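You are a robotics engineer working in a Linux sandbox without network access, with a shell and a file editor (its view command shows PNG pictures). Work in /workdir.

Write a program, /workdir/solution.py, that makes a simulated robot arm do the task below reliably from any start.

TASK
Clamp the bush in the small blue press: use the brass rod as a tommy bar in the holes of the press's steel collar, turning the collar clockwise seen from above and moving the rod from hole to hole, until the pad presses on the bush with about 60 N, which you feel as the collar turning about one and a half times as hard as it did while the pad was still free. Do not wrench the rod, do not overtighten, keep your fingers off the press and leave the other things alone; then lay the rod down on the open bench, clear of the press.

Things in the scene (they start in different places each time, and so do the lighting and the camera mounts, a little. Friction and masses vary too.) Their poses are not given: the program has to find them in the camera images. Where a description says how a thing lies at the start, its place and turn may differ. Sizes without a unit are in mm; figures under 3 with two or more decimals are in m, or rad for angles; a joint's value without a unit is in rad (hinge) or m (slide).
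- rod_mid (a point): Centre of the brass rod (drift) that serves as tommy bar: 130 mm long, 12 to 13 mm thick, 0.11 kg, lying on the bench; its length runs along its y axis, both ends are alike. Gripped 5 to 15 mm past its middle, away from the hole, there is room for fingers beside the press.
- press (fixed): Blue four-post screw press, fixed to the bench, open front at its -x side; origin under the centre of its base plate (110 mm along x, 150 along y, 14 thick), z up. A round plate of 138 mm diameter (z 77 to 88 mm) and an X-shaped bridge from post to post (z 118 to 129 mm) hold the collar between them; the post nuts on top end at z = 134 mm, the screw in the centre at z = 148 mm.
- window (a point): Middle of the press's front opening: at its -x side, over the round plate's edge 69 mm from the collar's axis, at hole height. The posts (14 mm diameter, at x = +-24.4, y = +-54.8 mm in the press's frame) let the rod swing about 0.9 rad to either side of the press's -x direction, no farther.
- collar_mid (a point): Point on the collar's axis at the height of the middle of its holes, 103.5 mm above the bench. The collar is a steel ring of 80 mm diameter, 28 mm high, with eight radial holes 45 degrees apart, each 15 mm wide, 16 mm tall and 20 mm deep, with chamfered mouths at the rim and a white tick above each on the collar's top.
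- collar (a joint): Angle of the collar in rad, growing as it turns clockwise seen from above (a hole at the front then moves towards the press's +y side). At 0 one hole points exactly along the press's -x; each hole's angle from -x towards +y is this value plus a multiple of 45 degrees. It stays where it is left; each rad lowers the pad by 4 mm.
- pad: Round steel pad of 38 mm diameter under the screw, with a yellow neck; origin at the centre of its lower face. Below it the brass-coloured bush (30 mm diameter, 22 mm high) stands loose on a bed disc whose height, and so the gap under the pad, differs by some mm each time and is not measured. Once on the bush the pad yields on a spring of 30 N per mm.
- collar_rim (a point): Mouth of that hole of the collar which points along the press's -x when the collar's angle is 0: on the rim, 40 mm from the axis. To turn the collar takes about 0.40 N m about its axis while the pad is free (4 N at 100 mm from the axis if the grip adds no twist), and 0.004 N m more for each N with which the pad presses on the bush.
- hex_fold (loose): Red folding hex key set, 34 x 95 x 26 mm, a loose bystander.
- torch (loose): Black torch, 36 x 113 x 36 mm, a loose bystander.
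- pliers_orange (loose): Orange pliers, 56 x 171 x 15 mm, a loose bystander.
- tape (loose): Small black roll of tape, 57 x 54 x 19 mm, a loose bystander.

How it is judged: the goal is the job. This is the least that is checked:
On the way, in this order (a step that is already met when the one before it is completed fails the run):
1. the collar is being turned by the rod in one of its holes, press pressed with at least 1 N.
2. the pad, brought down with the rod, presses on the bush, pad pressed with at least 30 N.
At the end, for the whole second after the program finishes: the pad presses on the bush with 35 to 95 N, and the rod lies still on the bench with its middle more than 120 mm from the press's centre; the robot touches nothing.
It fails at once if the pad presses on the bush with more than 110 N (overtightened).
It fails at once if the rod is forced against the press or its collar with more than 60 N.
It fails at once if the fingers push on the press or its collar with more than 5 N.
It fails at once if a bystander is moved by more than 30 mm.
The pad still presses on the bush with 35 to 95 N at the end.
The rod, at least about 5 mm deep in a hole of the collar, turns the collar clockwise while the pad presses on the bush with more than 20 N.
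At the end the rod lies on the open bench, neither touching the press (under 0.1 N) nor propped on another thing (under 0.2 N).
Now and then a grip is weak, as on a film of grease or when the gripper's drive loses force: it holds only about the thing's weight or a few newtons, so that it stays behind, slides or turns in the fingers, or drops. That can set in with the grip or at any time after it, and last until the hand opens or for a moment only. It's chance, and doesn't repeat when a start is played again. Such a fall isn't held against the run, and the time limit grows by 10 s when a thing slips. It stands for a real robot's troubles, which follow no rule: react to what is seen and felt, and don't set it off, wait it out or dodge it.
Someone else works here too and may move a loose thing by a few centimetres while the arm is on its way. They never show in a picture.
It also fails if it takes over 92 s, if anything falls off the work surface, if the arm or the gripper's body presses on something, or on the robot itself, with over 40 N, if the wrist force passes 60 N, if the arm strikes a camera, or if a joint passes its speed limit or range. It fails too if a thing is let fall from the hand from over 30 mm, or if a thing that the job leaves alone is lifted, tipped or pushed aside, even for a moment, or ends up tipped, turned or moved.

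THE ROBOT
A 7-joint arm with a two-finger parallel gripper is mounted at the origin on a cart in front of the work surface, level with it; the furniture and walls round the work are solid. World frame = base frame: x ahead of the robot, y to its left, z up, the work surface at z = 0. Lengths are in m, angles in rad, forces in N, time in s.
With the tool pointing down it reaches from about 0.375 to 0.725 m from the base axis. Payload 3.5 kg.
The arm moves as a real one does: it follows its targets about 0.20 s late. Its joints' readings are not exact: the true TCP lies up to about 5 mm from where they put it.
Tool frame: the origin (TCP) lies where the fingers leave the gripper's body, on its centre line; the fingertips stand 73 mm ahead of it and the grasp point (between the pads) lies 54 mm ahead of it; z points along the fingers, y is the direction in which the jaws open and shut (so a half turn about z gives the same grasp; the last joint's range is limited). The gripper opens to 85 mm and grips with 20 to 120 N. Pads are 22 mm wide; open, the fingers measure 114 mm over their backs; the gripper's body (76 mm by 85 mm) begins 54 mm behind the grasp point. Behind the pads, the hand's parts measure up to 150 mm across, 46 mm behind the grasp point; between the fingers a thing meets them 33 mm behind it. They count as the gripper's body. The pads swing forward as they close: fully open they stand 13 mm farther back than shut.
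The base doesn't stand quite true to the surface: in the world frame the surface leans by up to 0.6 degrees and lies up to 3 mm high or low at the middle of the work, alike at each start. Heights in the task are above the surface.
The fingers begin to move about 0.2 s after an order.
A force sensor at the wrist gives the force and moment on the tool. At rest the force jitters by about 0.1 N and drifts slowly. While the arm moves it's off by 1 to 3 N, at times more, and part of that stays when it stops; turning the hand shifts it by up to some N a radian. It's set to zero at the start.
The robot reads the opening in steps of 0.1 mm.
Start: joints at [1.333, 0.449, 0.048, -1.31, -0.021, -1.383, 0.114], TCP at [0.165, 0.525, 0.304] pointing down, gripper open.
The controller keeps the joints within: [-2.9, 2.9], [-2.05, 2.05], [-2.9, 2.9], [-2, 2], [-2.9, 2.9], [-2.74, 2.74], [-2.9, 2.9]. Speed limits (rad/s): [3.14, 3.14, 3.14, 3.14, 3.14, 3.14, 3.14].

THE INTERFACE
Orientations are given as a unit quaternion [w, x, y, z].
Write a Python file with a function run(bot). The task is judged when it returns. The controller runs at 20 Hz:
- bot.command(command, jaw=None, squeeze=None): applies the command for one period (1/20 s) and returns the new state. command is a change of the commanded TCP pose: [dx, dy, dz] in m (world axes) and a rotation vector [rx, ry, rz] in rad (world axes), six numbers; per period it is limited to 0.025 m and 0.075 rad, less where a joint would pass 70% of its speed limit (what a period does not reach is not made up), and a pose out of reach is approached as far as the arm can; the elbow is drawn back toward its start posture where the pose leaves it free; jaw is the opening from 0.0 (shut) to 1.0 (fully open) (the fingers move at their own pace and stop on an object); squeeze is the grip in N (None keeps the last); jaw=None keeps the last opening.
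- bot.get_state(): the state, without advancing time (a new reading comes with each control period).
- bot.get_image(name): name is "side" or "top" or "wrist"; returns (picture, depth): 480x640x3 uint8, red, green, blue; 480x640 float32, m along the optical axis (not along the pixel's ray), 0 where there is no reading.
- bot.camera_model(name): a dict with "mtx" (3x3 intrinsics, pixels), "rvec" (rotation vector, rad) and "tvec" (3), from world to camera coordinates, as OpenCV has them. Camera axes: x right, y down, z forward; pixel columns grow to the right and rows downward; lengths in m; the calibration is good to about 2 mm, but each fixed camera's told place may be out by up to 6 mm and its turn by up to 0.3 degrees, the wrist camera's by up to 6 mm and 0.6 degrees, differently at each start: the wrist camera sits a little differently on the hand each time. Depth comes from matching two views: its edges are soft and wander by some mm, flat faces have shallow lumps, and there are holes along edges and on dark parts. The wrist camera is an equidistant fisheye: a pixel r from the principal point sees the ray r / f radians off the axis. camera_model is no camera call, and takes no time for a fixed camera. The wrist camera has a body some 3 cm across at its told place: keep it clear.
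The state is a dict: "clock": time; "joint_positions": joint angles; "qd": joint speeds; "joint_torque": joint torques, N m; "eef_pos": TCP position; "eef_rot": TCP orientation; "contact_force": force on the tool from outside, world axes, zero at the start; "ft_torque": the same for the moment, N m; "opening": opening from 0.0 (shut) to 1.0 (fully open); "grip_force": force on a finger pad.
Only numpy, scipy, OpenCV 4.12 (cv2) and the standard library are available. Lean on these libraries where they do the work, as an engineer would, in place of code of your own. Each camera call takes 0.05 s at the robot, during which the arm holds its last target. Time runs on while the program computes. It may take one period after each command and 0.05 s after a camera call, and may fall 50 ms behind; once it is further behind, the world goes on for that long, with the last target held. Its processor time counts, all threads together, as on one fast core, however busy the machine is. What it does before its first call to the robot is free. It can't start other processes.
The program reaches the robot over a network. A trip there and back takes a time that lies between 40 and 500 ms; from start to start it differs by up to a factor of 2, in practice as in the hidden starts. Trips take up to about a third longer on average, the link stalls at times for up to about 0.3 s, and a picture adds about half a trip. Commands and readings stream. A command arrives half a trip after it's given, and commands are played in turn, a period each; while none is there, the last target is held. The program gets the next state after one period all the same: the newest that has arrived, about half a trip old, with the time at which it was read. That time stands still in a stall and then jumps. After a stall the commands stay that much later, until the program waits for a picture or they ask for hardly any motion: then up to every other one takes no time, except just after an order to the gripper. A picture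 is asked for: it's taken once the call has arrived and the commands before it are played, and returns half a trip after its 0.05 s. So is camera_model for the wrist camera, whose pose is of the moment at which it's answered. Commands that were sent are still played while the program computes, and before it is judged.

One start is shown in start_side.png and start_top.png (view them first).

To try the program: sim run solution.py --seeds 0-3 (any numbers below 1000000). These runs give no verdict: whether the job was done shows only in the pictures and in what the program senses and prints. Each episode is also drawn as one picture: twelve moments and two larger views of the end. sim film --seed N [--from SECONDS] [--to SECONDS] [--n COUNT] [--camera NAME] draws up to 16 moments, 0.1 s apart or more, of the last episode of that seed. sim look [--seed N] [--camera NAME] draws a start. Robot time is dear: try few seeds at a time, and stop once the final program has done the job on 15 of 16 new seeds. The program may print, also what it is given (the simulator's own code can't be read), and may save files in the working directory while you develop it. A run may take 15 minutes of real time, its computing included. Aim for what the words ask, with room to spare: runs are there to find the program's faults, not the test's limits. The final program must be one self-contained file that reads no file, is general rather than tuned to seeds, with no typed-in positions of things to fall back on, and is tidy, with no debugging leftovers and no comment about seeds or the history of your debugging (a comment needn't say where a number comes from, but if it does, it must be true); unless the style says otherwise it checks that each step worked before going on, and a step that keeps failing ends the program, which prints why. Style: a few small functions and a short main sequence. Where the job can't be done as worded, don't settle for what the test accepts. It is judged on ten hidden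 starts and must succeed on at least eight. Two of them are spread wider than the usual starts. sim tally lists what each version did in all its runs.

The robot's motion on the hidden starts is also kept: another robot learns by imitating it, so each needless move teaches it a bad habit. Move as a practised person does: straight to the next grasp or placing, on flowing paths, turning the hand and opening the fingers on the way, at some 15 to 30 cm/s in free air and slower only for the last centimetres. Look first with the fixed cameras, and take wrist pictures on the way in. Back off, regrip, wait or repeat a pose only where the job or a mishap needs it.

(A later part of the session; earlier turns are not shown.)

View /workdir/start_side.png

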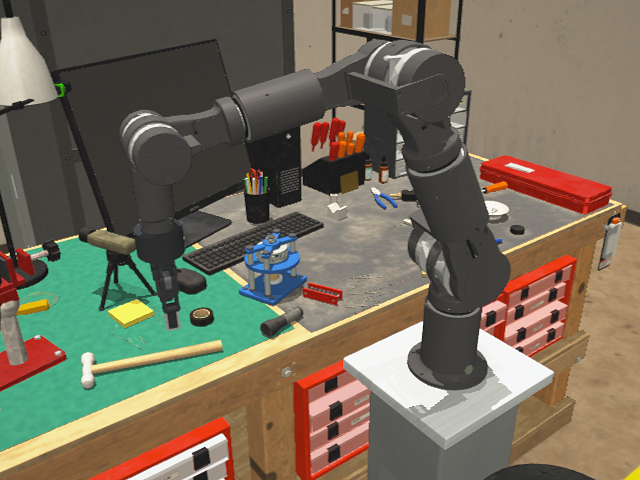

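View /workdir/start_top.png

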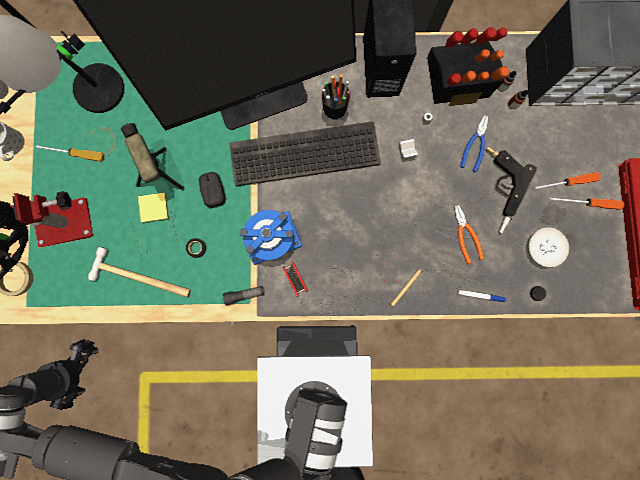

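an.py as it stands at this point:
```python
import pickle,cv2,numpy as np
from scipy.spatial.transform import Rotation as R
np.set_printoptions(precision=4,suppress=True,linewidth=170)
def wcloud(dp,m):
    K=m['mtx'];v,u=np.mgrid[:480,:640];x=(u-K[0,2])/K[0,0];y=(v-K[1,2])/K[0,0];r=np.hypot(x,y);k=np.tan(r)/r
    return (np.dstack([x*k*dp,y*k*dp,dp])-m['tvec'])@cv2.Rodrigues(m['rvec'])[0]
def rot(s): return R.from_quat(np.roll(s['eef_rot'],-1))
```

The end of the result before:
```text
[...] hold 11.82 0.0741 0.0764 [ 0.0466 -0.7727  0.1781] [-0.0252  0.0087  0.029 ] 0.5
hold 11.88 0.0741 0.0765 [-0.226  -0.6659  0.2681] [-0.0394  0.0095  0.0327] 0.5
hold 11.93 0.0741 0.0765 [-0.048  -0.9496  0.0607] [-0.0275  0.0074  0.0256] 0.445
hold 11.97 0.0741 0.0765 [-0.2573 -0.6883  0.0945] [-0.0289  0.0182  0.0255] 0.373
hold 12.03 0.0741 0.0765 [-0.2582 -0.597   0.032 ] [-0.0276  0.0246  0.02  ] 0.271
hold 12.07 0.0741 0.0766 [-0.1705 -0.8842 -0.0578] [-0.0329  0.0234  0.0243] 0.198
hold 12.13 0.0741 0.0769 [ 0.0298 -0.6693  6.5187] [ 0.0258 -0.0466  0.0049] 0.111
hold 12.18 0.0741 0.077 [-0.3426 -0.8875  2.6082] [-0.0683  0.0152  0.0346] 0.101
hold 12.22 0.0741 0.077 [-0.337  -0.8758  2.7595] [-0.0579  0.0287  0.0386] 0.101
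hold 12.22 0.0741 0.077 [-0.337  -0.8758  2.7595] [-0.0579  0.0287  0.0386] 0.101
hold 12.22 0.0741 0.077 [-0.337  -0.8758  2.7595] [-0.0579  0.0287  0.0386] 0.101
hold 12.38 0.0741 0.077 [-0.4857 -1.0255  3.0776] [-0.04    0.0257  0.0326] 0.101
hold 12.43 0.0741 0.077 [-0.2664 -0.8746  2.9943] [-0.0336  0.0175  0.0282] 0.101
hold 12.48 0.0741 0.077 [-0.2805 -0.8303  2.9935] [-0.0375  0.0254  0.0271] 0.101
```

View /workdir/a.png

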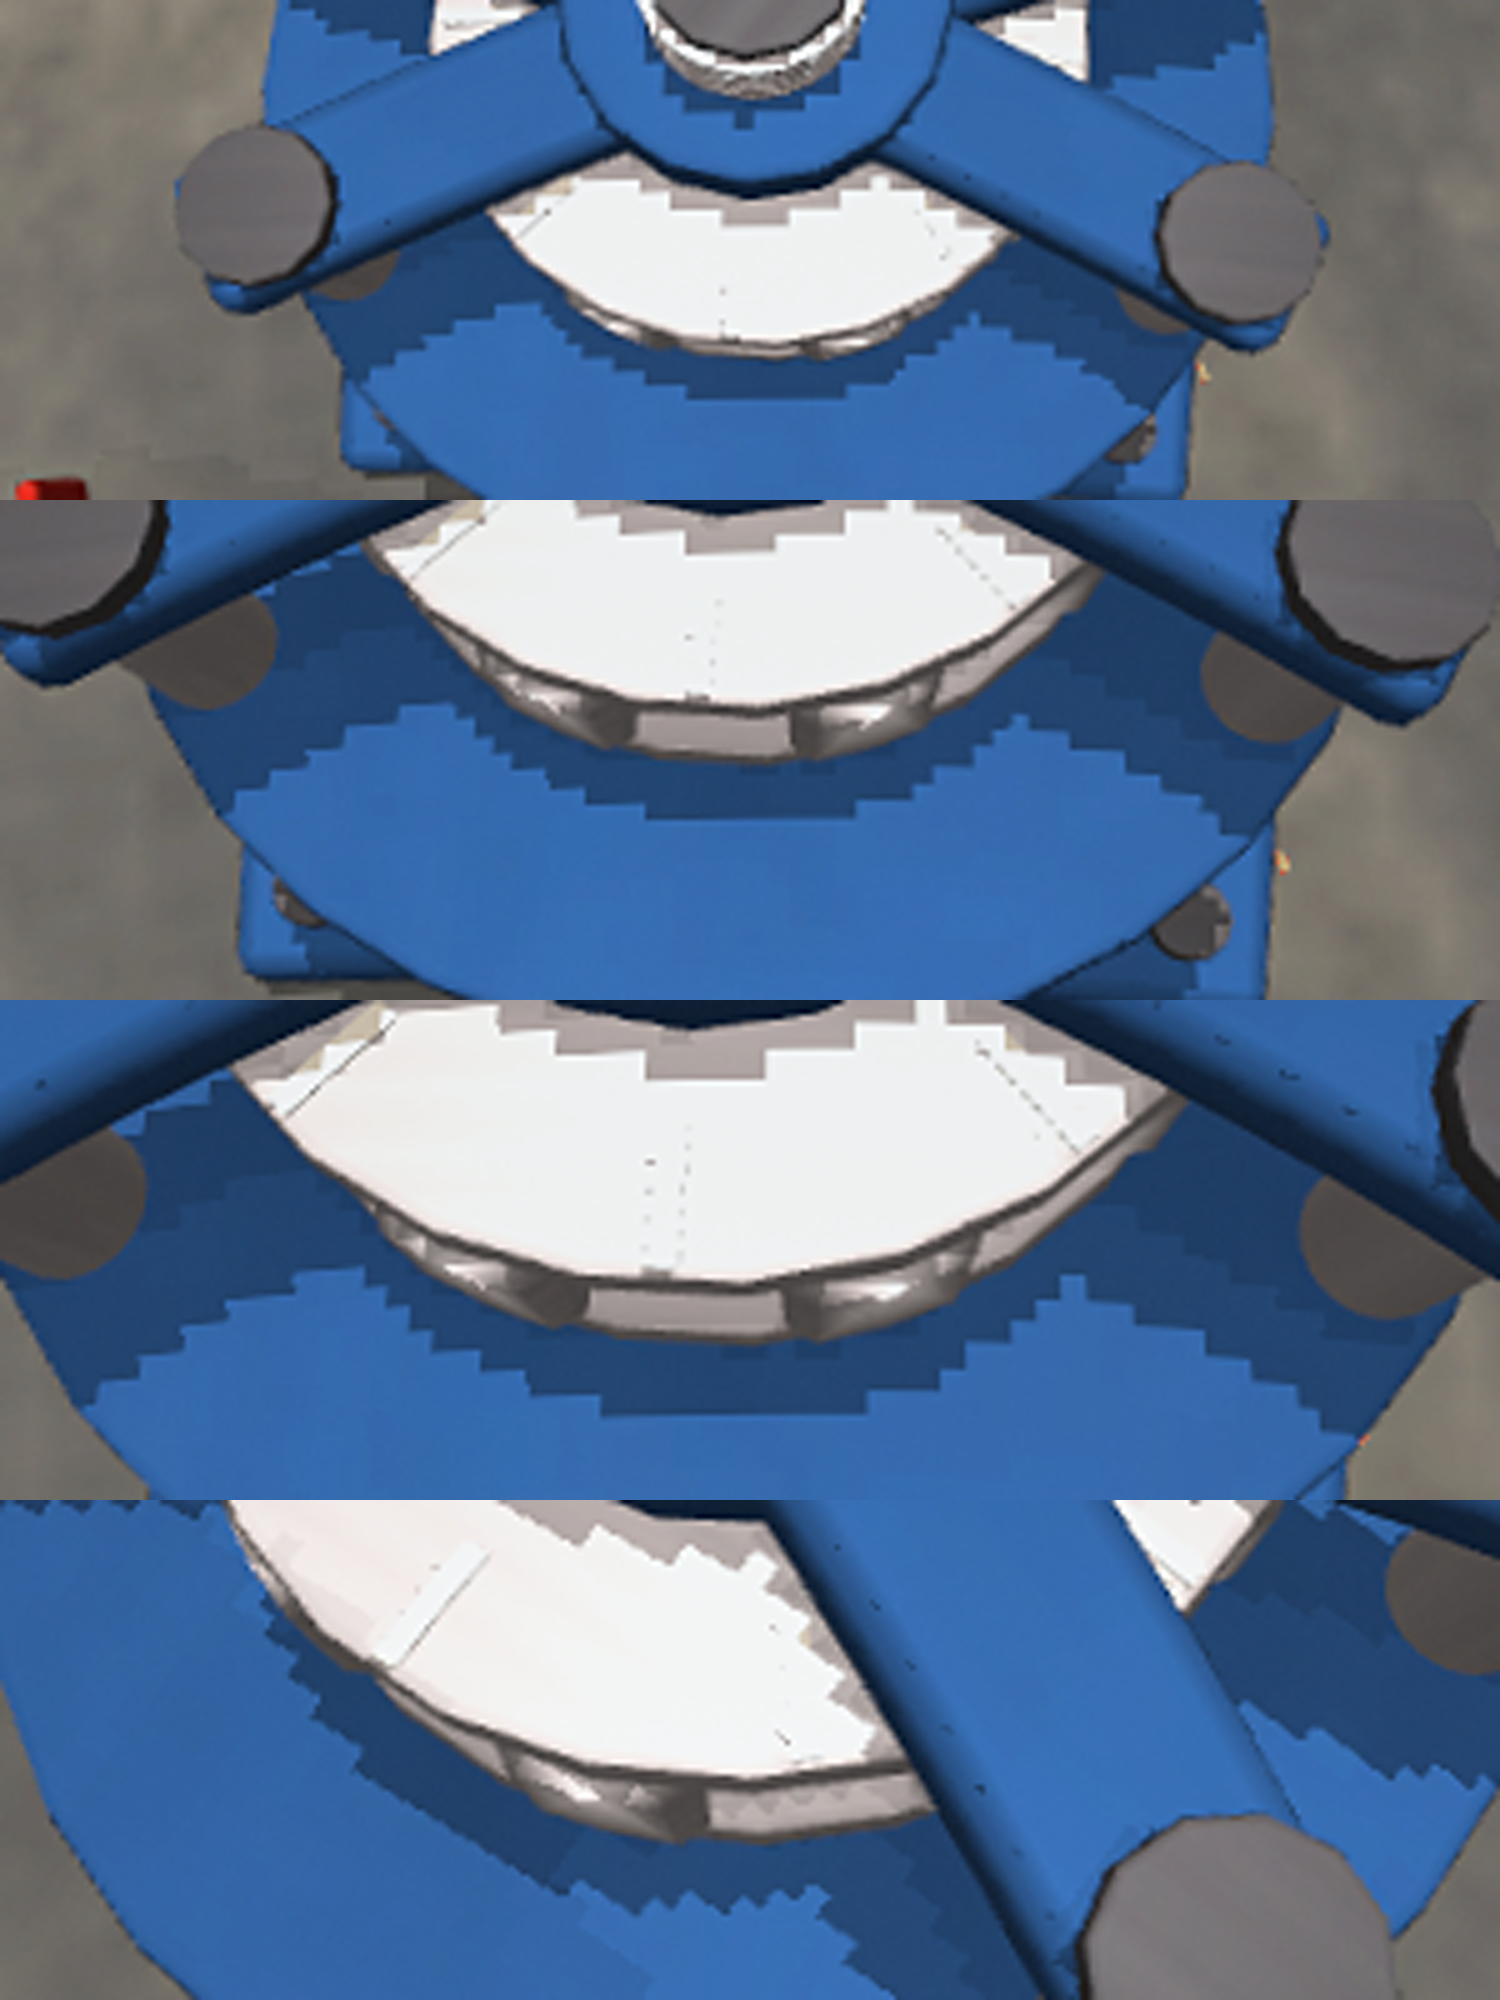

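```bash
cd /workdir; cat > t1.py <<'E'
from an import *
from scipy.optimize import least_squares
from scipy.ndimage import map_coordinates
d=pickle.load(open('data/ex0.pkl','rb'))
Q=np.array([l[3]['joint_positions'] for l in d['log']])[::4];X=np.array([l[3]['eef_pos'] for l in d['log']])[::4]
for p in d['pics']:print(p[3]['joint_positions'],p[3]['eef_pos'])
import itertools
RR=R.concatenate([rot(l[3]) for l in d['log'][::4]])
for ax in itertools.product((1,-1),repeat=5):
  sg=(1,1)+ax;r=R.identity(len(Q));Rs=[]
  for j,a in enumerate('zyzyzyz'): r=r*R.from_euler(a,sg[j]*Q[:,j:j+1]);Rs.append(r.as_matrix())
  e=(r.inv()*RR);err=(e*e[0].inv()).magnitude().max()
  if err<.02:
    A=np.concatenate([Rs[j][:,:,[0,2]] for j in (0,2,4,6)],2).reshape(-1,8);x=np.linalg.lstsq(A,X.ravel(),rcond=None)[0];print(sg,err,e[0].as_rotvec(),x,abs(A@x-X.ravel()).max())
o=[]
for i in (1,8,9,10):
  im,dp,m,s=d['pics'][i];dp=np.where(dp>0,dp,cv2.medianBlur(dp,5));P=wcloud(dp,m);h=cv2.cvtColor(im,cv2.COLOR_RGB2HSV)
  y=30 if i==1 else 0
  o.append(cv2.resize(cv2.applyColorMap(np.clip((P[y:y+100,160:460,2]-.088)/.04*255,0,255).astype('u1'),cv2.COLORMAP_JET),None,fx=4,fy=4))
cv2.imwrite('a.png',np.vstack(o))
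E
python3 t1.py
```

View /workdir/a.png

```text
[ 1.3314  0.4513  0.0505 -1.3124 -0.0175 -1.3833  0.1143] [0.1635 0.5245 0.3014]
[ 0.441   0.2595 -0.5137 -1.7276  0.1321 -1.1831 -0.1092] [ 0.3989 -0.0525  0.2729]
[-0.2777  0.404  -0.4692 -1.6978  0.1974 -1.082  -0.0479] [ 0.3182 -0.3051  0.2226]
[-0.3718  0.5048 -0.3515 -1.8203  0.2182 -0.8497 -0.0676] [ 0.3178 -0.3047  0.1325]
[-0.4117  0.5999 -0.3035 -1.8633  0.2542 -0.7124 -0.099 ] [ 0.3173 -0.3046  0.0758]
[-0.4105  0.5982 -0.3047 -1.8618  0.2534 -0.7149 -0.0963] [ 0.3178 -0.3048  0.077 ]
[-0.3749  0.4314 -0.3406 -1.7871  0.167  -0.9461 -0.0252] [ 0.318  -0.305   0.1727]
[ 0.5932  0.2534 -0.3428 -1.9538  0.0954 -0.9506  0.8043] [0.3712 0.0543 0.1936]
[ 0.2908  0.2287 -0.3244 -1.915   0.0805 -1.0059 -0.0698] [ 0.378  -0.0528  0.2135]
[ 0.2614  0.323  -0.3054 -1.9263  0.1166 -0.9041 -0.1021] [ 0.393  -0.0528  0.1737]
[-0.0272  0.3729 -0.1868 -1.8358  0.0856 -0.9339 -0.8528] [ 0.4166 -0.1288  0.1735]
(1, 1, 1, -1, 1, -1, 1) 6.544093371914715e-16 [-0.     -0.     -3.1416] [-0.1325 -1.1048  0.0517  0.3963 -0.0272  0.3817 -0.0393 -1.1329] 0.06162910565473316
```

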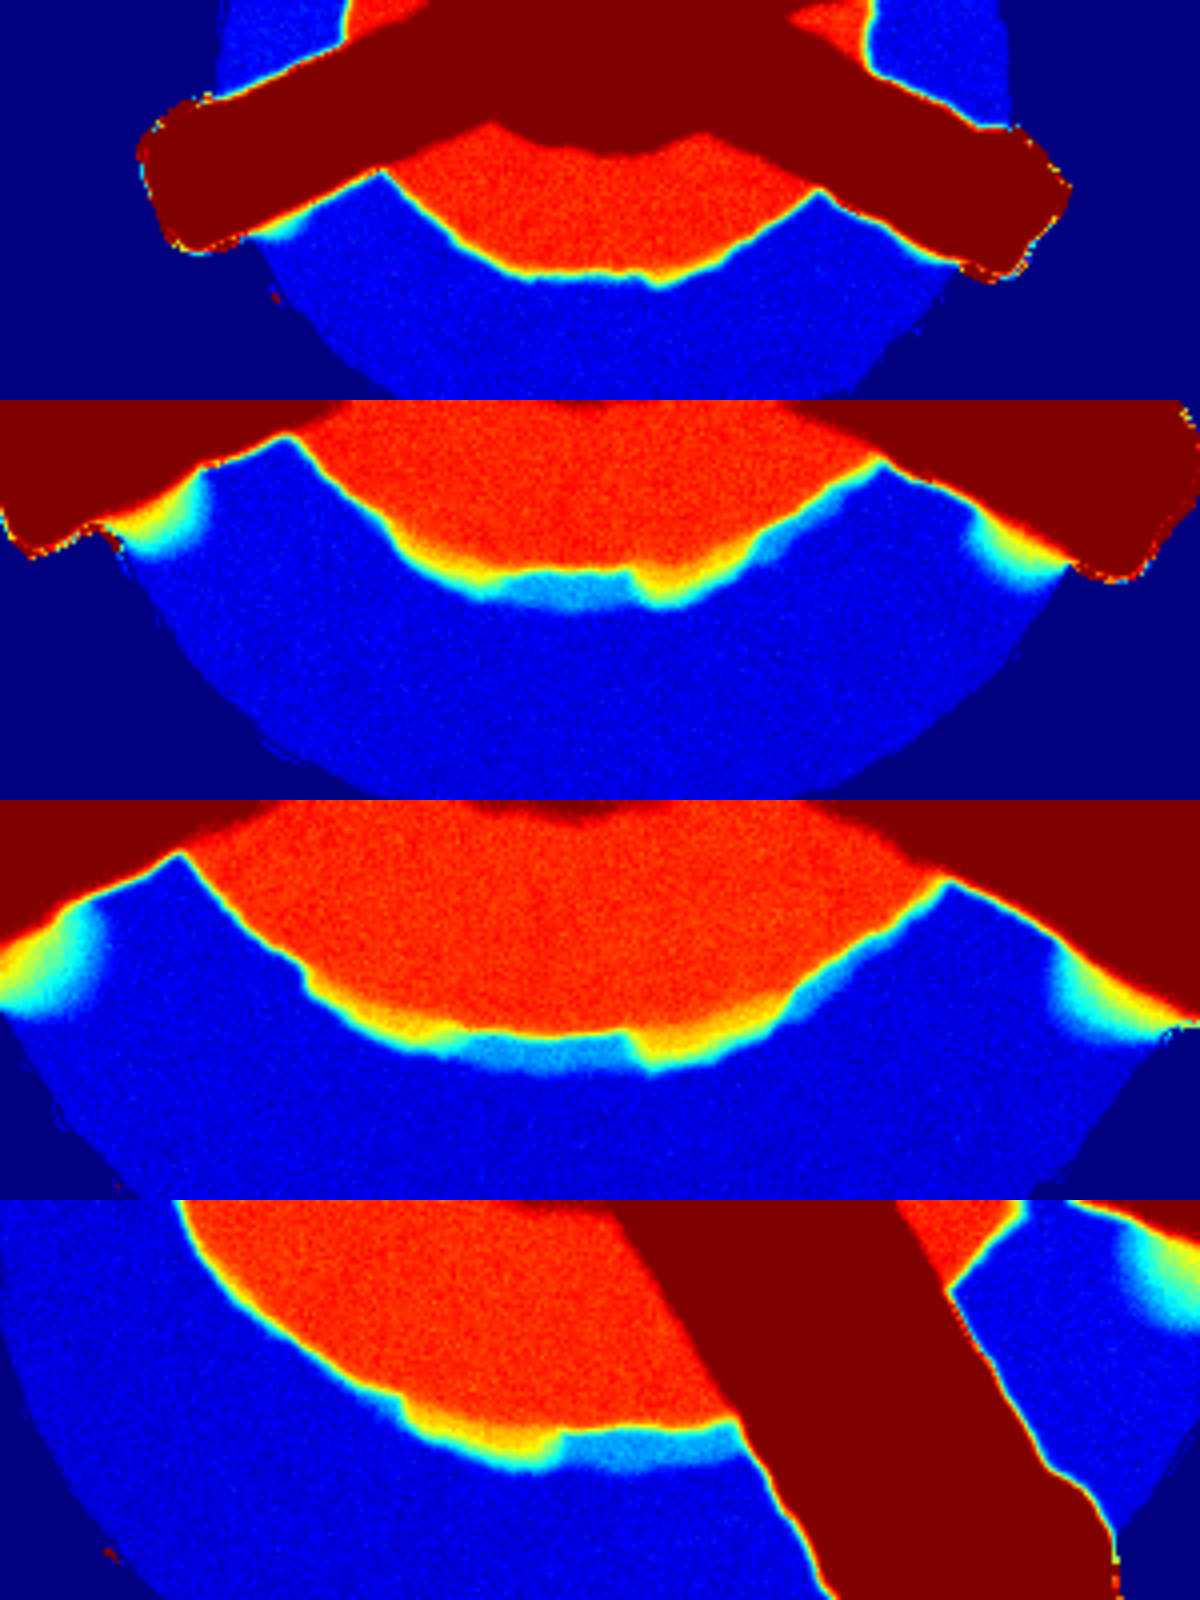

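```bash
cd /workdir; cat > t2.py <<'E'
from an import *
d=pickle.load(open('data/ex0.pkl','rb'))
Q=np.array([l[3]['joint_positions'] for l in d['log']]);X=np.array([l[3]['eef_pos'] for l in d['log']])
sg=(1,1,1,-1,1,-1,1);r=R.identity(len(Q));Rs=[]
for j,a in enumerate('zyzyzyz'): r=r*R.from_euler(a,sg[j]*Q[:,j:j+1]);Rs.append(r.as_matrix())
A=np.concatenate([Rs[j] for j in (0,2,4,6)]+[Rs[j][:,:,:1] for j in (1,3,5)],2).reshape(-1,15);x=np.linalg.lstsq(A,X.ravel(),rcond=None)[0];print(x.reshape(-1,3),abs(A@x-X.ravel()).max())
for t,p,q,s in d['log'][::3]:
  if s['clock']<8.5 or s['clock']>13:print(t,round(s['clock'],2),(s['eef_pos']-p),(rot(s)*R.from_quat(q).inv()).as_rotvec(),s['contact_force'].round(1),s['ft_torque'].round(3))
im,dp,m,s=d['pics'][9]
cv2.imwrite('a.png',np.hstack([cv2.resize(d['pics'][i][0][260:440,220:410,::-1],None,fx=4,fy=4,interpolation=cv2.INTER_CUBIC) for i in (3,9)]))
E
python3 t2.py
```

View /workdir/a.png

View /workdir/pics/film_2_6.png

```text
[[-0.      0.0709  0.2478]
 [ 0.     -0.0679  0.4157]
 [ 0.     -0.0567  0.3697]
 [ 0.     -0.      0.2481]
 [ 0.     -0.     -0.    ]] 1.2906342661267445e-15
hold 0.16 [ 0. -0.  0.] [-0.  0. -0.] [-0.   0.1  0.2] [-0.013  0.001 -0.008]
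hold 0.31 [ 0. -0. -0.] [-0.  0. -0.] [-0. -0. -0.] [-0.     0.002  0.006]
hold 0.45 [ 0. -0. -0.] [-0.  0. -0.] [-0.1 -0.1  0.2] [ 0.003 -0.002 -0.003]
hold 0.6 [ 0. -0.  0.] [-0.  0. -0.] [0.1 0.1 0.1] [ 0.    -0.011 -0.   ]
move 0.95 [-0.0026  0.0065  0.0004] [-0.      0.0001  0.0142] [ 0. -0. -0.] [-0.003 -0.001 -0.002]
move 0.95 [-0.01    0.0248  0.0013] [-0.      0.0003  0.0544] [ 0. -0. -0.] [-0.003 -0.001 -0.002]
move 1.26 [-0.0187  0.0483  0.0042] [ 0.0011 -0.0037  0.1066] [ 0.2 -0.2  0.5] [-0.008  0.011 -0.001]
move 1.4 [-0.0324  0.0803  0.0063] [ 0.0018 -0.0048  0.1781] [-0.5  0.5  0.1] [ 0.021  0.011 -0.013]
move 1.56 [-0.0432  0.1062  0.0081] [ 0.0019 -0.0051  0.236 ] [ 0.1 -0.9  1.7] [0.031 0.017 0.003]
move 1.71 [-0.0511  0.1274  0.0096] [ 0.0013 -0.0056  0.2821] [-2.1  0.8 -0.1] [ 0.028  0.028 -0.002]
move 1.86 [-0.0569  0.1434  0.0108] [ 0.0006 -0.0061  0.3169] [-1.2  0.3 -0.3] [ 0.022  0.025 -0.004]
move 2.01 [-0.0605  0.1542  0.0117] [-0.0002 -0.0066  0.3402] [ 0.3  0.4 -1.1] [ 0.016  0.022 -0.003]
move 2.16 [-0.062   0.1599  0.0122] [-0.0009 -0.0069  0.3524] [0.4 0.8 0.5] [-0.003  0.003  0.002]
move 2.31 [-0.0617  0.1605  0.0122] [-0.0011 -0.0065  0.3526] [0.2 1.  0.4] [-0.003 -0.002  0.004]
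move 2.44 [-0.0621  0.1623  0.0121] [-0.0003 -0.0053  0.3553] [-0.9 -1.   0. ] [-0.014  0.003  0.012]
move 2.6 [-0.0565  0.1498  0.0112] [-0.0014 -0.0055  0.3287] [ 0.3 -0.8  1.6] [-0.018  0.011  0.001]
move 2.76 [-0.0496  0.1322  0.0106] [-0.0001 -0.0064  0.2913] [ 0.4 -0.3 -1.1] [-0.024 -0.005 -0.003]
move 2.91 [-0.0433  0.1118  0.0083] [-0.0007 -0.0021  0.2468] [-1.6  0.  -1.4] [-0.015  0.006 -0.005]
move 3.05 [-0.0344  0.0884  0.0071] [-0.0007 -0.0029  0.1934] [0.2 0.5 0.8] [-0.03  -0.011  0.009]
move 3.21 [-0.0222  0.0563  0.0055] [-0.0013 -0.0035  0.1232] [1.4 0.2 2.4] [-0.036 -0.005 -0.004]
hold 3.36 [-0.0113  0.0281  0.0041] [-0.0021 -0.0048  0.0619] [1.5 0.7 1. ] [-0.04  -0.018  0.013]
hold 3.51 [-0.0046  0.0088  0.0034] [-0.0034 -0.0067  0.02  ] [ 1.2 -0.9 -1. ] [-0.052 -0.015  0.009]
hold 3.65 [-0.0013  0.0023  0.0029] [-0.0026 -0.007   0.0049] [-0.2 -0.9 -0.4] [-0.034  0.007  0.013]
move 4.21 [0.0024 0.0032 0.0033] [-0.0043 -0.0056  0.0099] [-0.1 -0.3  0.1] [-0.018  0.003  0.016]
move 4.34 [0.0061 0.0164 0.0057] [-0.0043 -0.0045  0.0493] [0.4 0.  0. ] [-0.006  0.003  0.002]
move 4.5 [0.0112 0.0329 0.0088] [-0.0043 -0.0044  0.0986] [ 0.3 -0.9  0.1] [-0.004 -0.018  0.027]
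move 4.65 [0.016  0.0463 0.0115] [-0.0054 -0.0043  0.1408] [-0.4 -0.3  0.9] [-0.011  0.     0.013]
move 4.81 [0.0187 0.0537 0.0141] [-0.0055 -0.0065  0.1643] [1.4 0.1 0.3] [0.    0.005 0.008]
move 4.95 [0.0212 0.0606 0.0156] [-0.0058 -0.0061  0.1848] [-0.2  0.3  0.2] [-0.009  0.018  0.019]
move 5.11 [0.0205 0.06   0.0148] [-0.0054 -0.0039  0.1819] [ 2.7 -1.6 -1.5] [-0.029  0.007  0.02 ]
move 5.26 [0.0187 0.0571 0.0135] [-0.0045 -0.0012  0.1713] [-0.6  0.  -1.6] [-0.032  0.022  0.014]
move 5.4 [0.0168 0.0512 0.0124] [-0.0049 -0.0008  0.1532] [ 1.3 -1.8 -0.4] [-0.033 -0.002  0.019]
move 5.56 [0.0107 0.0359 0.0101] [-0.0062 -0.0002  0.1071] [ 0.6 -1.9  1.7] [-0.051  0.003  0.023]
move 5.71 [0.0046 0.0193 0.0069] [-0.0066  0.0004  0.0563] [-0.2 -0.6  0.3] [-0.037  0.023  0.015]
hold 5.86 [0.0002 0.0061 0.0041] [-0.0059 -0.0004  0.0147] [-0.7 -1.  -0.4] [-0.056  0.023  0.04 ]
hold 6.0 [0.0001 0.0018 0.0028] [-0.0057 -0.0005  0.0027] [-0.2 -0.5 -0.2] [-0.037  0.018  0.011]
hold 6.15 [0.0012 0.0004 0.0021] [-0.0065  0.0004  0.0012] [-0.2 -0.2  0.1] [-0.012  0.004  0.011]
move 6.52 [0.0013 0.0002 0.0065] [-0.007  -0.0011  0.0011] [-0.1 -0.6 -0.1] [-0.034  0.008  0.014]
move 6.66 [0.0014 0.0003 0.0219] [-0.0072 -0.0014  0.0015] [-0.6 -0.6  0.1] [-0.027  0.012  0.012]
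move 6.82 [0.002  0.0007 0.0368] [-0.0084 -0.004   0.0029] [ 0.4 -0.6  1.5] [-0.025  0.01   0.016]
move 6.96 [0.0022 0.0009 0.0429] [-0.0087 -0.0022  0.0051] [-0.2 -0.6  1.8] [-0.04   0.018  0.031]
move 7.12 [0.0022 0.0008 0.0363] [-0.0083 -0.0016  0.0051] [-0.6  0.1  0.5] [-0.021  0.004  0.03 ]
hold 7.27 [0.0021 0.0009 0.0201] [-0.0079 -0.0012  0.0051] [-0.3 -0.1 -0.4] [-0.031  0.024  0.013]
hold 7.42 [0.0016 0.0007 0.0081] [-0.0072 -0.0009  0.0034] [0.1 0.  0.2] [-0.015 -0.004  0.023]
hold 7.56 [0.0012 0.0003 0.0043] [-0.0072 -0.0011  0.0017] [-0.2 -1.4 -0.4] [-0.031 -0.004  0.028]
hold 7.72 [0.0012 0.0004 0.003 ] [-0.0065 -0.0019  0.0007] [ 0.2 -0.6  0.7] [-0.032  0.01   0.023]
move 8.07 [0.0011 0.0004 0.0089] [-0.0063 -0.0006  0.0009] [-0.2 -0.7  0. ] [-0.019  0.012  0.018]
move 8.22 [0.0013 0.0002 0.0211] [-0.0078 -0.0013  0.002 ] [-0.1 -0.8  0.5] [-0.037  0.02   0.03 ]
move 8.37 [0.0013 0.0003 0.0256] [-0.0075 -0.0009  0.0022] [-0.8 -1.4  0.7] [-0.035  0.011  0.031]
move 13.32 [ 0.0011  0.0003 -0.0059] [-0.0064 -0.0007 -0.0009] [-0.4 -1.3  0.6] [-0.082  0.044  0.037]
move 13.47 [ 0.0007  0.0004 -0.0243] [-0.0059  0.     -0.0005] [-0.6 -0.9 -1.7] [-0.019  0.014  0.032]
move 13.62 [ 0.0006 -0.0001 -0.0361] [-0.0064 -0.0005 -0.0008] [-0.  -0.2 -2. ] [-0.031  0.004  0.033]
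move 13.78 [ 0.0012 -0.     -0.0387] [-0.0067 -0.0012  0.    ] [-0.8 -0.6  0.2] [-0.019  0.021  0.016]
move 13.93 [ 0.0015 -0.     -0.0284] [-0.007  -0.0019  0.0006] [-0.4 -1.3 -2. ] [-0.03  -0.002  0.031]
hold 14.07 [ 0.002   0.0006 -0.0108] [-0.0074 -0.0024  0.0026] [-0.4 -0.9 -0.5] [-0.028  0.013  0.018]
hold 14.22 [ 0.0017  0.0008 -0.0008] [-0.0075 -0.0015  0.0027] [-0.3 -1.1 -0.9] [-0.011  0.017  0.013]
hold 14.38 [0.0011 0.0006 0.0017] [-0.0073 -0.0005  0.0016] [ 0.1 -0.9 -0.9] [-0.012 -0.01   0.015]
move 14.93 [ 0.0015 -0.0008  0.0029] [-0.0077 -0.002   0.0009] [-0.1 -0.8 -0.9] [-0.025  0.013  0.021]
move 15.07 [-0.0003 -0.0097  0.0022] [-0.007  -0.0012 -0.0036] [ 0.1 -1.  -0.8] [-0.031  0.013  0.027]
move 15.22 [-0.0047 -0.0258  0.0012] [-0.0063  0.0006 -0.0158] [-0.2 -1.2 -1. ] [-0.107  0.075  0.032]
move 15.38 [-0.0057 -0.0392  0.0003] [-0.0063 -0.0004 -0.0199] [ 0.3 -0.2 -1.4] [-0.062  0.003  0.02 ]
move 15.53 [-0.0066 -0.0505 -0.0003] [-0.0063 -0.0007 -0.0233] [-0.1 -1.9 -1.2] [-0.051  0.019  0.037]
move 15.68 [-0.0072 -0.059  -0.0007] [-0.0061 -0.001  -0.0261] [ 1.1 -0.9 -1.2] [-0.038 -0.004  0.015]
move 15.82 [-0.0071 -0.0642 -0.0011] [-0.0055 -0.0013 -0.0266] [ 0.7 -1.8 -1.4] [-0.03  -0.006  0.034]
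move 15.97 [-0.0073 -0.0669 -0.0012] [-0.0056 -0.0015 -0.0275] [-0.2  0.3 -0.3] [-0.033  0.016  0.027]
move 16.12 [-0.007  -0.067  -0.0012] [-0.0075 -0.0021 -0.0257] [-1.1 -0.8  0.9] [-0.037  0.033  0.022]
move 16.27 [-0.0064 -0.0652 -0.0012] [-0.0077 -0.0036 -0.0231] [ 0.8 -1.9 -2.1] [-0.02   0.012  0.018]
move 16.42 [-0.0057 -0.0576 -0.0008] [-0.0057 -0.0041 -0.018 ] [ 1.6  0.2 -1.5] [-0.007 -0.     0.035]
move 16.57 [-0.0064 -0.0485 -0.0011] [-0.006  -0.0006 -0.0174] [ 1.8 -1.1 -1.8] [0.005 0.023 0.02 ]
move 16.73 [-0.0047 -0.0339 -0.0001] [-0.0057 -0.0014 -0.0108] [ 0.2 -1.3 -1.1] [-0.    -0.007  0.037]
move 16.88 [-0.0026 -0.0179  0.0016] [-0.0045 -0.0034 -0.0037] [ 0.6  1.6 -0.1] [0.009 0.008 0.002]
hold 17.02 [-0.0005 -0.0058  0.0024] [-0.0051 -0.0032  0.0006] [-0.8 -1.5 -1.1] [ 0.011 -0.001  0.028]
hold 17.05 [-0.0001 -0.0043  0.0025] [-0.0053 -0.003   0.001 ] [-0.3 -1.  -1. ] [ 0.006 -0.002  0.025]
hold 17.32 [ 0.0009 -0.0002  0.0025] [-0.0064 -0.0021  0.0007] [-0.4 -0.3 -1.3] [-0.012  0.01   0.006]
move 17.68 [0.0009 0.0023 0.0021] [-0.0065 -0.002  -0.0109] [-0.1 -0.2 -1.4] [-0.006  0.006  0.017]
move 17.83 [0.0002 0.0119 0.0003] [-0.0066 -0.0017 -0.0587] [ 0.  -0.3 -1.3] [ 0.025 -0.005  0.023]
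move 17.98 [-0.0004  0.0222 -0.0024] [-0.0078 -0.0004 -0.1149] [-0.2 -0.3 -0.7] [0.019 0.012 0.028]
move 18.13 [-0.0009  0.0299 -0.004 ] [-0.0078 -0.0004 -0.1584] [ 0.7 -1.2 -0.8] [0.008 0.022 0.005]
move 18.28 [-0.001   0.0337 -0.0047] [-0.0074 -0.0009 -0.1788] [ 0.8 -0.8 -1.1] [-0.005  0.018  0.017]
move 18.43 [-0.0009  0.0342 -0.0048] [-0.0069 -0.0014 -0.1816] [ 0.1  0.4 -1.2] [0.006 0.008 0.004]
move 18.58 [-0.0005  0.0282 -0.0037] [-0.0063 -0.0018 -0.1496] [ 1.1  0.3 -0.6] [-0.017  0.007  0.001]
move 18.73 [-0.0001  0.0174 -0.002 ] [-0.0062 -0.002  -0.1035] [ 0.6 -1.2 -0.1] [-0.076  0.019  0.012]
hold 18.88 [0.0004 0.0069 0.    ] [-0.0055 -0.0023 -0.0438] [-0.7 -1.1 -1.7] [-0.047  0.011  0.02 ]
hold 19.03 [0.0007 0.0013 0.0012] [-0.0053 -0.0026 -0.0118] [-0.2  0.2 -0.9] [-0.026  0.009  0.017]
hold 19.18 [0.0009 0.0003 0.0019] [-0.0048 -0.0038 -0.0021] [-0.   0.  -0.8] [-0.008 -0.008  0.008]
move 19.55 [0.001  0.0003 0.0027] [-0.0044 -0.0051  0.0014] [ 0.4 -0.1 -0.9] [-0.014 -0.005  0.019]
move 19.7 [-0.0001  0.0003  0.0055] [-0.0044 -0.0052  0.0015] [ 0.3 -0.2 -0.8] [-0.02   0.002  0.014]
move 19.85 [-0.0016  0.0001  0.0103] [-0.0045 -0.0061  0.002 ] [ 0.3 -0.1 -0.8] [-0.022  0.035  0.009]
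move 20.0 [-0.0018  0.0003  0.0136] [-0.0042 -0.0081  0.0018] [0.3 0.2 0.3] [-0.021  0.026 -0.01 ]
move 20.15 [-0.0024  0.0003  0.0151] [-0.0043 -0.0078  0.0015] [ 0.2  0.4 -0.1] [-0.014  0.02  -0.007]
move 20.15 [-0.0051  0.0003  0.0222] [-0.0043 -0.0078  0.0015] [ 0.2  0.4 -0.1] [-0.014  0.02  -0.007]
move 20.45 [-0.0041  0.0003  0.017 ] [-0.0043 -0.0056  0.0012] [ 0.3  0.1 -0.4] [-0.014  0.022  0.008]
move 20.6 [-0.0039  0.0003  0.0162] [-0.0042 -0.0057  0.0012] [-0.3 -0.8 -0.4] [-0.035  0.013  0.016]
hold 20.75 [-0.0021  0.0003  0.0111] [-0.0043 -0.0053  0.0012] [-0.3 -0.5 -0.5] [-0.018  0.019  0.01 ]
hold 20.9 [-0.0003  0.0003  0.0063] [-0.0043 -0.0051  0.0011] [-0.1 -0.3 -0.9] [-0.027  0.003  0.01 ]
hold 21.04 [0.0006 0.0003 0.0037] [-0.0043 -0.0051  0.0011] [-0.2 -1.  -1.2] [-0.025  0.001  0.017]
hold 21.2 [0.001  0.0003 0.0028] [-0.0042 -0.0053  0.0011] [ 0.1 -0.7 -1.1] [-0.021  0.008  0.019]
move 21.57 [0.0001 0.0036 0.0025] [-0.0041 -0.0053 -0.0242] [ 0.  -0.7 -0.8] [-0.022  0.009  0.012]
move 21.71 [-0.0026  0.0116  0.0021] [-0.0036 -0.0046 -0.0791] [-0.2  0.1 -0.6] [-0.034  0.01   0.005]
move 21.87 [-0.0054  0.0191  0.0015] [-0.0019 -0.0028 -0.1296] [-0.4 -0.3  0.5] [ 0.001  0.028 -0.001]
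move 22.02 [-0.0066  0.0234  0.0015] [-0.0014 -0.0032 -0.1653] [-0.1  0.2 -0.7] [-0.018  0.005 -0.008]
move 22.17 [-0.007   0.025   0.0015] [-0.0008 -0.0035 -0.1776] [-0.  -0.7 -1.6] [-0.016  0.015 -0.008]
move 22.32 [-0.0065  0.0236  0.0015] [-0.0001 -0.0037 -0.1662] [-1.8 -0.3 -1.2] [-0.017  0.019 -0.017]
move 22.47 [-0.0052  0.0189  0.0015] [ 0.0004 -0.0046 -0.1354] [ 0.4  1.  -1.7] [-0.01  -0.009  0.015]
move 22.62 [-0.003   0.0104  0.0015] [ 0.0005 -0.0061 -0.0817] [ 0.2 -0.2 -1.5] [-0.014  0.001  0.015]
hold 22.77 [-0.001   0.0037  0.0015] [ 0.0008 -0.0061 -0.0296] [-0.1 -0.2 -0.9] [-0.024  0.001 -0.007]
hold 22.92 [0.0002 0.0012 0.0019] [ 0.0003 -0.0063 -0.0081] [-0.   0.3 -0.7] [-0.045  0.009  0.007]
hold 23.06 [0.0007 0.0006 0.0022] [-0.     -0.0066 -0.0015] [-0.2 -0.2 -0.8] [-0.034  0.01   0.003]
```

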